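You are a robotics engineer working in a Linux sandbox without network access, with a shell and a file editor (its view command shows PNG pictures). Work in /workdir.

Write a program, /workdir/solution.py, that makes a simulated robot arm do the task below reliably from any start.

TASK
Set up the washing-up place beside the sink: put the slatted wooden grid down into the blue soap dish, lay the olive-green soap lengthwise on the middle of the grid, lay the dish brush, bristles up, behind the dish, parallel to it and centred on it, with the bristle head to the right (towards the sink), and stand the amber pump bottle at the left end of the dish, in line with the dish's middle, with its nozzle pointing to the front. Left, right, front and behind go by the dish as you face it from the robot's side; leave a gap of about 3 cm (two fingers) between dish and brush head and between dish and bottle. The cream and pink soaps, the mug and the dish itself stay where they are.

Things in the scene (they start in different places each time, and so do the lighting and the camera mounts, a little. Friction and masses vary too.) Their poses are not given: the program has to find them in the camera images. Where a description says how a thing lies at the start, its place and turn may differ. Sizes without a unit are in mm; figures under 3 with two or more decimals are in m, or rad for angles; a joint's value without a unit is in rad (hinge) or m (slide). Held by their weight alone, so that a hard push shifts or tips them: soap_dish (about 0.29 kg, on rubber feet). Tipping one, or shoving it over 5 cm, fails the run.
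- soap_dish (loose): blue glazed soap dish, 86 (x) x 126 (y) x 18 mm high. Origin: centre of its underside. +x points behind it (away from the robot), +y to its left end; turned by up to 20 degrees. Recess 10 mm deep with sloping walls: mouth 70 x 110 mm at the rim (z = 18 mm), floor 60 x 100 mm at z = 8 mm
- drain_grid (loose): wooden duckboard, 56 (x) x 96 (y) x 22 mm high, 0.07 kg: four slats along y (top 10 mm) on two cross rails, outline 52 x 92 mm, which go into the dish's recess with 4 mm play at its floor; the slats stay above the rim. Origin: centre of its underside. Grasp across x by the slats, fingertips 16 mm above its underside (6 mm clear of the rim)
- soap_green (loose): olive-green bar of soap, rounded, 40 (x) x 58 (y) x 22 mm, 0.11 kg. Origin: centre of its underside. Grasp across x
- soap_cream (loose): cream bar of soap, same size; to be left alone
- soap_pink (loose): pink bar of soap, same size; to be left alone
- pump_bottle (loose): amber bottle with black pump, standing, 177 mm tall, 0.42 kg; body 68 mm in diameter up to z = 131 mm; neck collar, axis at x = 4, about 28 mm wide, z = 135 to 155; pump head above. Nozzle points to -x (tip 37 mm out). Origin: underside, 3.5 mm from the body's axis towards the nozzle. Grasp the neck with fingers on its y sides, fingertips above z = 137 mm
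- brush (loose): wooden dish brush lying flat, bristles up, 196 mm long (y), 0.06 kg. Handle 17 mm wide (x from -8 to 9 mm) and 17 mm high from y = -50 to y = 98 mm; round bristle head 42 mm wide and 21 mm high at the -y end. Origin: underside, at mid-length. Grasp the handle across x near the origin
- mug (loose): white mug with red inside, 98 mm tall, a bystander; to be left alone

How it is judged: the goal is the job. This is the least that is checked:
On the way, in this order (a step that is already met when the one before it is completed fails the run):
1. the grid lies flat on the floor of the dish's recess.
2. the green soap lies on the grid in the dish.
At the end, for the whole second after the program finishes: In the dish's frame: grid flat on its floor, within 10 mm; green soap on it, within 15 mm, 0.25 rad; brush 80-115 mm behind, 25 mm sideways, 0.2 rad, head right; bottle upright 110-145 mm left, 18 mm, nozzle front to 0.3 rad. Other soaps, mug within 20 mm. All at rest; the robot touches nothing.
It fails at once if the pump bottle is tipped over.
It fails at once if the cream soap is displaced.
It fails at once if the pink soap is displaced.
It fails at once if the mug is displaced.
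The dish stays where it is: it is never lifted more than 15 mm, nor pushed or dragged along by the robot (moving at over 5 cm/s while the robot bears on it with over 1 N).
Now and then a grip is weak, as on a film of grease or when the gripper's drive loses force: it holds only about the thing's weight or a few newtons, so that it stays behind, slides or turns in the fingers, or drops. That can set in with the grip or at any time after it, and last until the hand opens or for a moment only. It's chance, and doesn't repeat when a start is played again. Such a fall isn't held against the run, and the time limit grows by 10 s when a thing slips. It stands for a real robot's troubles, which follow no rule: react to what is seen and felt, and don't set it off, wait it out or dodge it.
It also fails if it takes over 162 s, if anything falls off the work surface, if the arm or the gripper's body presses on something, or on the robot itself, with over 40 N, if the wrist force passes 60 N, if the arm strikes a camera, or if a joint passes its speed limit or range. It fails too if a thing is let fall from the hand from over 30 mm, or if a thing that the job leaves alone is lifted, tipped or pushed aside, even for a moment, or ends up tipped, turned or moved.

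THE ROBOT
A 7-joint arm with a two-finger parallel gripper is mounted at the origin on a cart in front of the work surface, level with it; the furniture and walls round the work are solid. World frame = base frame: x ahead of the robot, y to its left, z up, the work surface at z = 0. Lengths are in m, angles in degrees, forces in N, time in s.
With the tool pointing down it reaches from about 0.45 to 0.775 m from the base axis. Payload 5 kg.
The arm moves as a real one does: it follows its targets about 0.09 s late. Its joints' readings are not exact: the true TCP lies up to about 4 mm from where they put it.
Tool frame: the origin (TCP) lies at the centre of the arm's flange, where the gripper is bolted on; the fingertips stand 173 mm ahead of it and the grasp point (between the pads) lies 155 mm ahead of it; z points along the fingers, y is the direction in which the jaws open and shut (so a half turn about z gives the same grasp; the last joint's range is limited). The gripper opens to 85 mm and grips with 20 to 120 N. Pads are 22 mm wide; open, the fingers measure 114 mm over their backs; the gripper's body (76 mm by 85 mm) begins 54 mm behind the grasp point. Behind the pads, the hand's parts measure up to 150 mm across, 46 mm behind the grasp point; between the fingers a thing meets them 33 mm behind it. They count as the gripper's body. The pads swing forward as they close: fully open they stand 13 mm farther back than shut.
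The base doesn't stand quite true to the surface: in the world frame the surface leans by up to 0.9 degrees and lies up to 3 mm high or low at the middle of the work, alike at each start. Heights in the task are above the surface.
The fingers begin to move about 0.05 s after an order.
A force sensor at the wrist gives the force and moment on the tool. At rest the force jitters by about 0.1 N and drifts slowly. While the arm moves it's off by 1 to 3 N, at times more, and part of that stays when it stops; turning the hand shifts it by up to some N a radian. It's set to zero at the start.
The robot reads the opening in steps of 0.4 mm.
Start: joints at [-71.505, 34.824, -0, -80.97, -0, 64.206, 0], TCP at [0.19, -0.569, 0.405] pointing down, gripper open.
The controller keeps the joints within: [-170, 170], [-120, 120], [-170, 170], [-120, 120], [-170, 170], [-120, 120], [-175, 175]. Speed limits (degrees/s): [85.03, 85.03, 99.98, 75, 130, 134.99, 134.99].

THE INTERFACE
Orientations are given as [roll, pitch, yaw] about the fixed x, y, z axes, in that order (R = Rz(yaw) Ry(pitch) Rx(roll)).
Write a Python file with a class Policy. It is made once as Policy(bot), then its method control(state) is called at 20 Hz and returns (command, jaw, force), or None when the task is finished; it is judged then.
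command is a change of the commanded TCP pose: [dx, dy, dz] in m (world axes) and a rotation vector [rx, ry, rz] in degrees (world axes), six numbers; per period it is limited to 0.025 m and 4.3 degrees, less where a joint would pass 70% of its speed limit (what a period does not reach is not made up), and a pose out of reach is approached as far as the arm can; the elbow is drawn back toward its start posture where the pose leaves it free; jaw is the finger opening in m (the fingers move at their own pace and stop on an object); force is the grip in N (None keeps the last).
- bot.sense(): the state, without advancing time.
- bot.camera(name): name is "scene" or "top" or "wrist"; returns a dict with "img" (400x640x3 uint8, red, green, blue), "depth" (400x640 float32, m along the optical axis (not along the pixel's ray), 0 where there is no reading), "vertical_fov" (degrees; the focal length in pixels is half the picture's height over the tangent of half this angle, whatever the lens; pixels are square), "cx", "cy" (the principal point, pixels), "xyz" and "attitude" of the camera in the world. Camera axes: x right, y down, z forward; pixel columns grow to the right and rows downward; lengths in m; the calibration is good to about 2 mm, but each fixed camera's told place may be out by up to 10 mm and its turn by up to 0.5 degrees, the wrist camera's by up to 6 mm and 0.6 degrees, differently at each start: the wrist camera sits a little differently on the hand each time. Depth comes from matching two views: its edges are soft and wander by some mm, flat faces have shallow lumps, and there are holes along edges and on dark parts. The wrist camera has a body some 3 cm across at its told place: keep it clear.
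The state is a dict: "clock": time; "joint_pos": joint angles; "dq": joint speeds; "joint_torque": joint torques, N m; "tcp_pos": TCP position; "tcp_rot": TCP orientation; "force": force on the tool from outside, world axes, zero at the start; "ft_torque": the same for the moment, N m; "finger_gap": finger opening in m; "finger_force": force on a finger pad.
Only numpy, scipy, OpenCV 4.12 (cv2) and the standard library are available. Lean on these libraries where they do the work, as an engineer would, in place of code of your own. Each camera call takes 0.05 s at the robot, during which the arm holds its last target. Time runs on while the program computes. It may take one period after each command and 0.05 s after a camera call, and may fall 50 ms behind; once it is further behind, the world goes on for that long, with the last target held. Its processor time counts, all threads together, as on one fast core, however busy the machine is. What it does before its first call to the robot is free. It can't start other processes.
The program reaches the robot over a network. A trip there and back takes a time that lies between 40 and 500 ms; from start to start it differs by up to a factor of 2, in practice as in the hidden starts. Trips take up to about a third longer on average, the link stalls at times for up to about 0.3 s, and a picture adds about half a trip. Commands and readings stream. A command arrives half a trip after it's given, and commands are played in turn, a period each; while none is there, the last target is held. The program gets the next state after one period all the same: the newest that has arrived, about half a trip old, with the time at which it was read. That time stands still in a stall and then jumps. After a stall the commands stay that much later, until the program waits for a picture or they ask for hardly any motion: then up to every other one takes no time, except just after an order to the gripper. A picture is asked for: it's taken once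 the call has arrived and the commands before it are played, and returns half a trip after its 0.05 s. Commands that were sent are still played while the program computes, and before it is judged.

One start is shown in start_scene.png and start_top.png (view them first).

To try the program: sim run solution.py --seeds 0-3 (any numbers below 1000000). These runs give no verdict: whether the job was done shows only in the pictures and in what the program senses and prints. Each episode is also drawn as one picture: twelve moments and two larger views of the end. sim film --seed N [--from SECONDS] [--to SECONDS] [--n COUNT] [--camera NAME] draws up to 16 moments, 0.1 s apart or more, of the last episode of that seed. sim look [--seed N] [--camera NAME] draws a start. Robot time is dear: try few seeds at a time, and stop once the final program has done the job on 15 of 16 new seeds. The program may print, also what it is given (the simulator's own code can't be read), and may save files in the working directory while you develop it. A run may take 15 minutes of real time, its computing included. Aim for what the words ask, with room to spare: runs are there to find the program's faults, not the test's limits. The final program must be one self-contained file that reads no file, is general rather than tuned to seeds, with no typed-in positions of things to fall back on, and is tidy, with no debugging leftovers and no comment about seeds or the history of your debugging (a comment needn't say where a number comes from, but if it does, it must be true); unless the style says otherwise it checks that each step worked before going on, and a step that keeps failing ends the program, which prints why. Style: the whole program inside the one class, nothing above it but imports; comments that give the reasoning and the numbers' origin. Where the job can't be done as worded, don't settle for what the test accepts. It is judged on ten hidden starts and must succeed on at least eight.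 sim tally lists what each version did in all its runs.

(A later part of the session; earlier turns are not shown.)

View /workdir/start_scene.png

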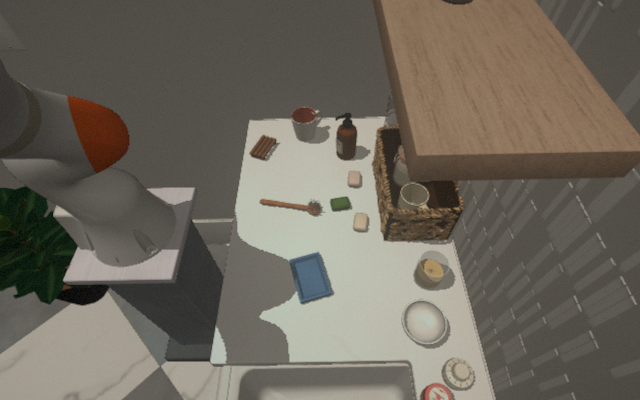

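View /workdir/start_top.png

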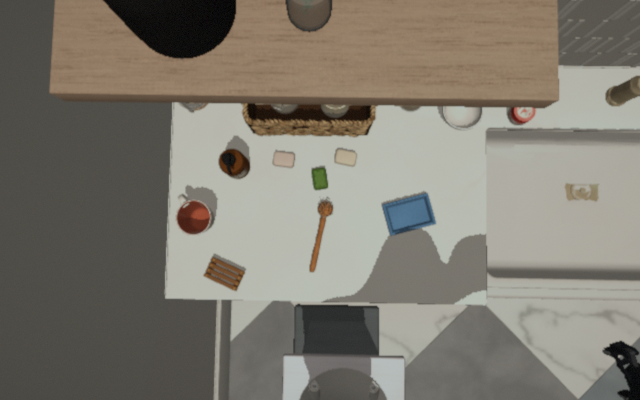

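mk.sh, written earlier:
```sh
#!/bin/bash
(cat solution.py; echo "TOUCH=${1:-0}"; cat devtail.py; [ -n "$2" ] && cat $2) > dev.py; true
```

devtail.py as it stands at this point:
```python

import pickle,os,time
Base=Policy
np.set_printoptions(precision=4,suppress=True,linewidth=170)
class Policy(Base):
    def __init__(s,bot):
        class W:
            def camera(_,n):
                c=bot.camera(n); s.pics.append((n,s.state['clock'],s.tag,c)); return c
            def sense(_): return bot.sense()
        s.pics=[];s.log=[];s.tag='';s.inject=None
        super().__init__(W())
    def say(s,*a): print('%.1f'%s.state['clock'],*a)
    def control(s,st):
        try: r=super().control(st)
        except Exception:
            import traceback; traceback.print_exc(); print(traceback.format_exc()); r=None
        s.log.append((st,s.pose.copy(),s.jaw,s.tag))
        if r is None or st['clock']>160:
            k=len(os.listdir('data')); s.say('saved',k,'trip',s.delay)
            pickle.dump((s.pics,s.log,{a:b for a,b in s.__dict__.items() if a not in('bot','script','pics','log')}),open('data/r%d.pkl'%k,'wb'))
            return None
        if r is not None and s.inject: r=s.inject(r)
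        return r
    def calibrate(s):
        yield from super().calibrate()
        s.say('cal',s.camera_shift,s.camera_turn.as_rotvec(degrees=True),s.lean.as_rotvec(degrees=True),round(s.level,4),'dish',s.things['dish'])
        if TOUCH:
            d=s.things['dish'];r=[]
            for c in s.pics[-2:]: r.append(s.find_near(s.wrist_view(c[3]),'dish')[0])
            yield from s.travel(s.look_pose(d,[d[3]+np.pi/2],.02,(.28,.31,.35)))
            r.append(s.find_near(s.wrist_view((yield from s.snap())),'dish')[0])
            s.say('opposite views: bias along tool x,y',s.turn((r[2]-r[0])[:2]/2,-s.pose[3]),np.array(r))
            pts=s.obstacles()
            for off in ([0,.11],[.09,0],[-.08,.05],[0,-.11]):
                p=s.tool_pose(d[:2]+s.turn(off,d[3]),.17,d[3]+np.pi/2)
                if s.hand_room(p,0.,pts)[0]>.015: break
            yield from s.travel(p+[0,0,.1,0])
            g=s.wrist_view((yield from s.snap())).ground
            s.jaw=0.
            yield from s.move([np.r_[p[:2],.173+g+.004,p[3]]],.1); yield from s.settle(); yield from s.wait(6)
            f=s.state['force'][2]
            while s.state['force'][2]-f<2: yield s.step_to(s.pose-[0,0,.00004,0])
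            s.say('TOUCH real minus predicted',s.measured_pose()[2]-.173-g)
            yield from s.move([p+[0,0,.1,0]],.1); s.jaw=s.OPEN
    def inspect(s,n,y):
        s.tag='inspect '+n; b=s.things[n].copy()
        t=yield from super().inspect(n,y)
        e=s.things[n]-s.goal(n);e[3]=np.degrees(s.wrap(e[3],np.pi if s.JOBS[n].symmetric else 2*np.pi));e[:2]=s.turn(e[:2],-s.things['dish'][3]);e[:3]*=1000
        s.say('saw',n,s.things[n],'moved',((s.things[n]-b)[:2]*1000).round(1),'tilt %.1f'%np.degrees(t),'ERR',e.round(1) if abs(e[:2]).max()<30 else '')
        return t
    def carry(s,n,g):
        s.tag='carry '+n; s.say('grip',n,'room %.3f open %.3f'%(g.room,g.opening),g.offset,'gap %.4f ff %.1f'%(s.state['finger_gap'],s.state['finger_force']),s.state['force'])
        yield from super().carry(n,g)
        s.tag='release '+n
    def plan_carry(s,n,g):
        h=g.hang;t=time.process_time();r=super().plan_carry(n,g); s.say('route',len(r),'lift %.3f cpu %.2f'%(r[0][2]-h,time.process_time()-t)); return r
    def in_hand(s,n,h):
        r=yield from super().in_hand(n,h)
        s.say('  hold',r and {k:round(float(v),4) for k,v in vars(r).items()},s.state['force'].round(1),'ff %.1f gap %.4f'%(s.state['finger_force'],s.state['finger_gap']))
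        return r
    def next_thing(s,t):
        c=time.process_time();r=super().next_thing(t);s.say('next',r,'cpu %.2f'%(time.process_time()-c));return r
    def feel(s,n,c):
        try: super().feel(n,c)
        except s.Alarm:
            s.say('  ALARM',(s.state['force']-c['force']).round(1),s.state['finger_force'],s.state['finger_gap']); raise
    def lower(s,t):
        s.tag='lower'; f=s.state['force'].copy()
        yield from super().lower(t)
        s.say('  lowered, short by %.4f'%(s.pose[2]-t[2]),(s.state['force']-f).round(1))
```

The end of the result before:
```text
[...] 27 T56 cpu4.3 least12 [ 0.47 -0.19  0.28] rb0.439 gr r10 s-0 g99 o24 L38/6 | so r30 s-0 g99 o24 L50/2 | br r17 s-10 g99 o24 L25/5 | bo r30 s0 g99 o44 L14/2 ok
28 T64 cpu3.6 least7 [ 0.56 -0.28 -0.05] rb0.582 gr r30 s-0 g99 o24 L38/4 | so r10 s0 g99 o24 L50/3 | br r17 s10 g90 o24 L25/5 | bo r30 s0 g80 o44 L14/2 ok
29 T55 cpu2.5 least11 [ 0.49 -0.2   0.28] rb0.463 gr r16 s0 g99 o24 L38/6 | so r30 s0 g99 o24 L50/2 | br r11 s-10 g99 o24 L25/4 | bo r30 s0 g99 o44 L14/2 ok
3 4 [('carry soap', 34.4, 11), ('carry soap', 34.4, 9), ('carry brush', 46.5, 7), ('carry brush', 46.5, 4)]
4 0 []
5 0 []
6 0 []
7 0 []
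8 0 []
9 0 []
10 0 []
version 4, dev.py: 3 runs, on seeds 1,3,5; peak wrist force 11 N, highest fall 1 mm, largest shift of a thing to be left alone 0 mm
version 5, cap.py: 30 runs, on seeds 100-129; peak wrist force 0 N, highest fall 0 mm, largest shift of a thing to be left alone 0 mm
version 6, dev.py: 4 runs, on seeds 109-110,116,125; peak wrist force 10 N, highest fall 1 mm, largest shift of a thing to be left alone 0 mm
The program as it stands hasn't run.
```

```bash
cd /workdir; cat > inj.py <<'E'
    def note_mount(s):
        super().note_mount()
        s.rng=np.random.default_rng(); s.done=set(); s.left=0; s.inject=s.injector
        s.at={n:s.rng.choice([.03,.06,.1,.16]) for n in s.JOBS}
    def injector(s,r):
        if s.tag.startswith('carry'):
            n=s.tag.split()[1]
            if n not in s.done and np.linalg.norm(r[0][:2])>.001 and np.hypot(*(s.pose-s.goal(n))[:2])<s.at[n]:
                s.done.add(n); s.left=2 if n=='bottle' else 4; s.og=s.state['finger_gap']+.006; s.say('INJECT',n,s.at[n])
        if s.left:
            s.left-=1; return r[0],s.og,r[2]
        return r
E
sed -i "s/not in('bot','script','pics','log')/not in('bot','script','pics','log','inject')/" devtail.py; ./mk.sh 0 inj.py; sim run dev.py --seeds 3,5,116 | grep -v -e ' next ' -e ' cal '
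```

```text
seed 3: ran (92.13 s, 2.02 s of it while the program computed)
  peaks (forces smoothed over 0.04 s; joint_speed as a share of its limit): {'wrist_N': 29.38, 'joint_speed': 0.54}
  printed:
    10.1 saw grid [0.612  0.3667 0.0006 2.1837] moved [ 0.2 -0.6] tilt 0.1 ERR 
    11.9 grip grid room 0.019 open 0.080 [-0.      0.     -3.1416] gap 0.0553 ff 21.5 [-0.2449 -0.1403  2.814 ]
    11.9 route 7 lift 0.038 cpu 0.85
    13.3   hold {'sag': 0.0, 'front': 0.0472} [-0.1 -0.1 -1.1] ff 21.3 gap 0.0553
    16.9 INJECT grid 0.1
    17.2   ALARM [ 0.1 -0.1  0.2] 6.47607184946537 0.056064
    18.1   hold None [-0.3 -0.  -0.2] ff 0.0 gap 0.0000
    The grid slipped out of the fingers.
    19.6 saw grid [ 0.4759 -0.0449  0.003   2.8027] moved [-6.8 -8.7] tilt 6.4 ERR 
    The grid is not in place: 100 mm off.
    21.2 grip grid room 0.003 open 0.080 [-0.      0.     -3.1416] gap 0.0557 ff 22.9 [-2.1579 -1.6661 11.1753]
    21.2 route 3 lift 0.038 cpu 0.12
    22.4   hold {'sag': 0.0, 'front': 0.0475} [-0.2 -0.  -0.9] ff 21.4 gap 0.0553
    24.4   hold {'sag': 0.0, 'front': 0.0475} [ 0.2  0.  -0.8] ff 21.4 gap 0.0553
    25.9   lowered, short by 0.0025 [-0.2 -0.3  0.3]
    27.5 saw grid [ 0.4286 -0.1344  0.0074  1.6242] moved [-1.  -0.3] tilt 0.1 ERR [-1.1 -0.2 -0.6  0.2]
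    31.4 saw soap [0.6647 0.1444 0.0004 2.5033] moved [-0.2  0.5] tilt 0.5 ERR 
    33.9 grip soap room 0.017 open 0.064 [0. 0. 0.] gap 0.0396 ff 21.7 [-0.1911 -0.0751  1.5163]
    33.9 route 4 lift 0.050 cpu 0.34
    35.3   hold {'sag': 0.0, 'front': 0.03} [-0.2 -0.6 -1.4] ff 21.3 gap 0.0396
    37.8 INJECT soap 0.03
    38.6   hold None [-0.3 -0.4 -0.1] ff 0.0 gap 0.0000
    The soap slipped out of the fingers.
    41.3 saw soap [ 0.5151 -0.1183 -0.0005  1.5413] moved [85.4 15.8] tilt 0.7 ERR 
    The soap is not in place: 87 mm off.
    44.2 grip soap room 0.024 open 0.082 [0.     0.     1.5708] gap 0.0576 ff 21.2 [-0.9536  0.0398  6.2257]
    44.2 route 2 lift 0.050 cpu 0.01
    45.6   hold {'sag': 0.0, 'front': 0.0204} [-0.2  0.2 -1.3] ff 21.7 gap 0.0576
    46.8   hold {'sag': 0.0, 'front': 0.0204} [-0.1 -0.1 -1.1] ff 21.6 gap 0.0576
    48.0   lowered, short by 0.0000 [-0.2  0.2 -0.2]
    49.4 saw soap [ 0.4303 -0.1344  0.0295  1.6178] moved [ 0.6 -0.4] tilt 0.7 ERR [ 0.6 -0.4 -0.5 -0.2]
    50.7 saw brush [ 0.4277  0.0055 -0.0003  0.011 ] moved [0.3 3.7] tilt 2.6 ERR 
    53.0 grip brush room 0.017 open 0.041 [-0.01  0.    0.  ] gap 0.0165 ff 20.6 [-1.1497  0.3395  5.8316]
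    53.0 route 3 lift 0.025 cpu 0.91
    54.3   hold {'sag': 0.0, 'front': 0.0874} [-0.3  0.1 -0.7] ff 19.8 gap 0.0165
    54.3 INJECT brush 0.16
    54.5   ALARM [-0.5  0.4  0.8] 0.0 0.02112
    55.2   hold None [-0.2 -0.  -0.2] ff 0.0 gap 0.0000
    The brush slipped out of the fingers.
    57.1 saw brush [ 0.4292  0.0185 -0.0003  0.0065] moved [ 1.  13.3] tilt 0.5 ERR 
    The brush is not in place: 175 mm off.
    59.6 grip brush room 0.017 open 0.041 [-0.01  0.    0.  ] gap 0.0165 ff 20.5 [-1.0553  0.4158  5.7229]
    59.6 route 3 lift 0.025 cpu 1.33
    60.9   hold {'sag': 0.0, 'front': 0.0872} [-0.2  0.1 -0.7] ff 19.7 gap 0.0165
    63.4   hold {'sag': 0.0, 'front': 0.0872} [-0.1  0.  -0.5] ff 19.7 gap 0.0165
    64.7   lowered, short by 0.0000 [ 0.1 -0.1 -0.5]
    66.8 saw brush [ 0.5235 -0.1298 -0.0006  4.759 ] moved [-0.1 -0.4] tilt 2.8 ERR [-0.1 -0.4 -0.6 -0.2]
    69.4 saw bottle [0.5177 0.2588 0.0007 5.9293] moved [3.5 3.2] tilt 1.2 ERR 
    71.7 grip bottle room 0.020 open 0.072 [0. 0. 0.] gap 0.0276 ff 38.9 [-1.2341 -1.011   6.437 ]
    71.7 route 2 lift 0.014 cpu 0.01
    72.6   hold {'sag': 0.0, 'front': 0.009} [-0.2  0.1 -4.4] ff 39.7 gap 0.0273
    74.6 INJECT bottle 0.1
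    74.8   ALARM [-1.2 -0.1  2.4] 1.0413131899258588 0.029952
    75.8   hold None [-5.3 -0.7 25.9] ff 42.2 gap 0.0073
    The bottle slipped out of the fingers.
    77.6 saw bottle [0.4545 0.0827 0.0001 0.0175] moved [-3.7 -8.4] tilt 0.7 ERR 
    The bottle is not in place: 95 mm off.
    79.5 grip bottle room 0.020 open 0.072 [0. 0. 0.] gap 0.0276 ff 38.7 [-1.8792 -0.738   9.6909]
    79.5 route 2 lift 0.014 cpu 0.01
    80.3   hold {'sag': 0.0, 'front': 0.0094} [-0.3  0.1 -4.8] ff 39.7 gap 0.0273
    82.1   hold {'sag': 0.0, 'front': 0.0101} [-0.2  0.1 -4.5] ff 39.7 gap 0.0273
    83.2   lowered, short by 0.0000 [-0.  -0.1 -0.2]
    85.6 saw bottle [ 0.4235 -0.0064  0.      0.0272] moved [0.1 0.9] tilt 2.5 ERR [ 0.2  0.9  0.  -1.3]
    87.6 saw soap [ 0.4296 -0.1345  0.0298  1.6195] moved [-0.6 -0. ] tilt 0.9 ERR [-0.1 -0.4 -0.2 -0.1]
    88.8 saw brush [ 0.5237 -0.1276 -0.0002  4.7574] moved [0.2 2.2] tilt 1.1 ERR [ 0.2  1.8 -0.2 -0.3]
    90.8 saw bottle [ 0.4235 -0.0065 -0.      0.015 ] moved [ 0.1 -0.1] tilt 1.4 ERR [ 0.2  0.7 -0.  -2. ]
    Done: grid, soap, brush and bottle were each seen in place.
    90.8 saved 12 trip 0.15000000000000002
seed 5: ran (59.08 s, 1.11 s of it while the program computed)
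  peaks (forces smoothed over 0.04 s; joint_speed as a share of its limit): {'wrist_N': 5.53, 'joint_speed': 0.49}
  printed:
    9.3 saw grid [0.6008 0.3215 0.0006 0.4774] moved [-2.3  2. ] tilt 0.3 ERR 
    11.5 grip grid room 0.010 open 0.080 [-0.012  0.     0.   ] gap 0.0553 ff 21.1 [-0.5183 -1.0494  3.4182]
    11.5 route 8 lift 0.038 cpu 1.39
    13.0   hold {'sag': 0.0, 'front': 0.0352} [-0.3 -0.7 -0.7] ff 21.3 gap 0.0553
    17.6 INJECT grid 0.06
    17.8   ALARM [ 0.1 -0.3  0.2] 0.0 0.0576
    18.7   hold None [ 0.1 -1.1  0. ] ff 0.0 gap 0.0000
    The grid slipped out of the fingers.
    20.2 saw grid [ 0.5361 -0.1568  0.0076  1.3364] moved [ -3.7 -11. ] tilt 2.1 ERR 
    The grid is not in place: 45 mm off.
    21.8 grip grid room 0.011 open 0.080 [0. 0. 0.] gap 0.0557 ff 11.3 [ 0.4808 -1.2592 -0.3618]
    21.8 route 2 lift 0.038 cpu 0.01
    22.9   hold None [-0.  -1.  -0.1] ff 0.0 gap 0.0000
    The grid slipped out of the fingers.
    24.4 saw grid [ 0.5353 -0.1567  0.0076  1.3304] moved [-0.8  0.1] tilt 2.1 ERR 
    The grid is not in place: 45 mm off.
    26.0 grip grid room 0.011 open 0.080 [0. 0. 0.] gap 0.0553 ff 21.4 [-1.115  -0.6631  5.4225]
    26.0 route 2 lift 0.038 cpu 0.01
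    27.1   hold {'sag': 0.0017, 'front': 0.0477} [-0.  -1.  -0.7] ff 21.3 gap 0.0553
    28.1   hold {'sag': 0.0, 'front': 0.0476} [ 0.1 -1.1 -0.9] ff 21.3 gap 0.0553
    29.6   lowered, short by 0.0000 [-0.4 -1.2  5.9]
    31.2 saw grid [ 0.5284 -0.2011  0.0076  1.4144] moved [-0.1 -0.1] tilt 0.1 ERR [-0.1 -0.2 -0.4  0. ]
    33.0 saw soap [ 0.6405 -0.1244 -0.0008  0.4128] moved [-0.4  1.1] tilt 0.4 ERR 
    35.0 grip soap room 0.029 open 0.064 [0. 0. 0.] gap 0.0396 ff 21.6 [-0.1469 -1.0712  3.0539]
    35.0 route 2 lift 0.050 cpu 0.02
    36.6   hold {'sag': 0.0, 'front': 0.0292} [-0.2 -0.8 -1.1] ff 21.2 gap 0.0396
    37.2 INJECT soap 0.06
    37.5   ALARM [3.4 1.9 1.8] 0.0 0.041088
    38.6   hold None [-0.1 -1.3 -0.2] ff 0.0 gap 0.0000
    The soap slipped out of the fingers.
    41.1 saw soap [ 0.62   -0.1883  0.0175  1.1729] moved [ 40.2 -22.6] tilt 0.4 ERR 
    The soap is not in place: 92 mm off.
    The fingers closed to 22 mm, which is not the soap.
    45.0 saw soap [ 0.62   -0.1881  0.017   1.572 ] moved [0.  0.2] tilt 0.6 ERR 
    The soap is not in place: 92 mm off.
    The fingers closed to 22 mm, which is not the soap.
    49.1 saw soap [ 0.611  -0.1874  0.0169  1.5359] moved [-9.1  0.7] tilt 4.3 ERR 
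    The soap is not in place: 84 mm off.
    The fingers closed to 22 mm, which is not the soap.
    52.8 saw soap [ 0.62   -0.188   0.0171  1.1089] moved [ 9.  -0.6] tilt 2.0 ERR 
    The soap is not in place: 92 mm off.
    The fingers closed to 22 mm, which is not the soap.
    57.7 saw soap [ 0.6201 -0.1878  0.017   1.5668] moved [0.1 0.2] tilt 1.3 ERR 
    Stopped: after 5 attempts the soap is not in place: 93 mm off.
    57.7 saved 11 trip 0.5
seed 116: ran (91.17 s, 1.27 s of it while the program computed)
  peaks (forces smoothed over 0.04 s; joint_speed as a share of its limit): {'wrist_N': 32.16, 'joint_speed': 0.51}
  printed:
    7.6 saw grid [0.4792 0.2597 0.0011 1.2388] moved [-2.4  3.9] tilt 0.3 ERR 
    9.2 grip grid room 0.021 open 0.080 [0. 0. 0.] gap 0.0553 ff 20.3 [-2.2284  0.2664  5.3165]
    9.2 route 2 lift 0.038 cpu 0.38
    10.6   hold {'sag': 0.0, 'front': 0.0474} [-1.   0.5 -0.6] ff 21.4 gap 0.0553
    12.6 INJECT grid 0.16
    12.8   ALARM [0.5 0.3 0.7] 0.0 0.060672000000000004
    13.5   hold None [-1.  0.  0.] ff 0.0 gap 0.0000
    The grid slipped out of the fingers.
    15.1 saw grid [ 0.4718 -0.1321 -0.0002  1.7102] moved [-2.1 -8. ] tilt 0.2 ERR 
    The grid is not in place: 157 mm off.
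    16.7 grip grid room 0.024 open 0.080 [0. 0. 0.] gap 0.0553 ff 19.8 [-2.5088  0.7772  7.3541]
    16.7 route 2 lift 0.038 cpu 0.01
    17.9   hold {'sag': 0.0, 'front': 0.0479} [-1.2  0.2 -0.7] ff 21.4 gap 0.0553
    19.5   hold {'sag': 0.0, 'front': 0.0478} [-1.3  0.  -0.5] ff 21.4 gap 0.0553
    20.9   lowered, short by 0.0000 [-0.  -0.  -0.3]
    22.4 saw grid [ 0.4711 -0.2896  0.0076  1.8786] moved [-0.4 -0.1] tilt 0.4 ERR [-0.4  0.  -0.4 -0.1]
    24.7 saw soap [0.6203 0.1071 0.0004 2.7525] moved [-2.7  2.6] tilt 0.2 ERR 
    26.6 grip soap room 0.012 open 0.064 [0.008 0.    0.   ] gap 0.0396 ff 20.9 [-0.918  -0.229   2.1337]
    26.6 route 5 lift 0.050 cpu 0.56
    28.2   hold {'sag': 0.0, 'front': 0.0371} [-1.2 -0.5 -0.9] ff 20.5 gap 0.0396
    31.1 INJECT soap 0.16
    31.4   ALARM [-0.3  0.8  1.1] 1.7765813134610653 0.039936
    32.6   hold None [-1.2 -0.3  0.1] ff 0.0 gap 0.0000
    The soap slipped out of the fingers.
    34.2 saw soap [ 0.4738 -0.1347 -0.0004  2.2668] moved [  4.5 -21.6] tilt 0.2 ERR 
    The soap is not in place: 155 mm off.
    36.2 grip soap room 0.024 open 0.064 [0. 0. 0.] gap 0.0396 ff 20.1 [-1.7979  0.1131  5.3923]
    36.2 route 2 lift 0.050 cpu 0.01
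    37.8   hold {'sag': 0.0, 'front': 0.0289} [-1.3 -0.2 -1.3] ff 20.3 gap 0.0396
    39.4   hold {'sag': 0.0, 'front': 0.0286} [-1.4  0.2 -0.9] ff 20.3 gap 0.0396
    40.6   lowered, short by 0.0000 [ 0.3 -0.3 -0.1]
    42.2 saw soap [ 0.4711 -0.29    0.0295  1.8829] moved [-0.3 -0.5] tilt 0.4 ERR [-0.5 -0.3 -0.5  0.2]
    44.3 saw brush [0.4652 0.036  0.0002 6.1169] moved [-2.2  1.7] tilt 1.5 ERR 
    46.5 grip brush room 0.017 open 0.041 [ 0.01    0.     -3.1416] gap 0.0165 ff 20.6 [-1.6657  0.0582  3.9349]
    46.5 route 5 lift 0.025 cpu 0.88
    47.7   hold {'sag': 0.0, 'front': 0.0908} [-0.9 -0.6 -0.6] ff 20.0 gap 0.0165
    50.2 INJECT brush 0.03
    50.4   ALARM [-0.9  1.8  0.6] 0.0 0.017664
    51.2   hold None [-1.1  0.1  0.2] ff 0.0 gap 0.0000
    The brush slipped out of the fingers.
    53.2 saw brush [ 0.5628 -0.2176 -0.0006  5.1273] moved [15.2 -1.2] tilt 1.2 ERR 
    The brush is not in place: 43 mm off.
    55.5 grip brush room 0.017 open 0.041 [ 0.01    0.     -3.1416] gap 0.0165 ff 20.6 [-1.0813  0.0089  2.3666]
    55.5 route 4 lift 0.025 cpu 0.34
    56.5   hold {'sag': 0.0, 'front': 0.0908} [-1.   0.1 -0.7] ff 20.3 gap 0.0165
    58.0   hold {'sag': 0.0, 'front': 0.0908} [-1.3  0.2 -0.7] ff 20.3 gap 0.0165
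    59.3   lowered, short by 0.0000 [ 0.1 -0.   0.2]
    61.5 saw brush [ 0.5604 -0.2612 -0.0005  5.0213] moved [-0.6 -0.3] tilt 1.7 ERR [-0.6 -0.1 -0.5 -0. ]
    64.5 saw bottle [ 0.6088  0.2235 -0.      0.7124] moved [1.3 7.5] tilt 0.8 ERR 
    66.8 grip bottle room 0.030 open 0.072 [0. 0. 0.] gap 0.0280 ff 39.0 [-0.7295 -0.923   5.6693]
    66.8 route 2 lift 0.014 cpu 0.01
    67.6   hold {'sag': 0.0, 'front': 0.0094} [-0.7  0.5 -5.3] ff 39.7 gap 0.0276
    70.4 INJECT bottle 0.16
    70.5   ALARM [-0.2 -0.5  5.3] 0.0 0.032256
    71.3   hold None [-1.3 -4.4 31.7] ff 40.4 gap 0.0184
    The bottle slipped out of the fingers.
    73.1 saw bottle [ 0.5024 -0.0339 -0.0003  0.0757] moved [  2.9 -13.8] tilt 0.8 ERR 
    The bottle is not in place: 152 mm off.
    75.4 grip bottle room 0.030 open 0.072 [0. 0. 0.] gap 0.0276 ff 38.8 [-1.5016 -0.8255  8.6328]
    75.4 route 3 lift 0.014 cpu 0.16
    76.4   hold {'sag': 0.0, 'front': 0.0093} [-0.3  0.5 -5.2] ff 39.7 gap 0.0276
    79.6   hold {'sag': 0.0, 'front': 0.0094} [-0.6  0.4 -5.3] ff 39.7 gap 0.0276
    80.7   lowered, short by 0.0000 [ 0.2 -0.   0. ]
    82.4 saw bottle [ 0.4309 -0.1688 -0.0004  0.3279] moved [-1.9 -0.2] tilt 0.6 ERR [-1.9  0.4 -0.4  1.1]
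    85.3 saw soap [ 0.4714 -0.2902  0.0293  1.8838] moved [ 0.3 -0.2] tilt 0.2 ERR [-0.2 -0.6 -0.7  0.2]
    86.5 saw brush [ 0.5609 -0.2624 -0.0007  5.0236] moved [ 0.5 -1.1] tilt 3.6 ERR [-0.5 -1.3 -0.7  0.1]
    89.7 saw bottle [ 0.4297 -0.1687 -0.0008  0.3199] moved [-1.2  0.1] tilt 0.3 ERR [-3.   0.8 -0.8  0.6]
    Done: grid, soap, brush and bottle were each seen in place.
    89.7 saved 13 trip 0.30000000000000004
seed 3 drawn, picture: /workdir/pics/film_44_3.png
seed 5 drawn, picture: /workdir/pics/film_44_5.png
seed 116 drawn, picture: /workdir/pics/film_44_116.png
3 run
```

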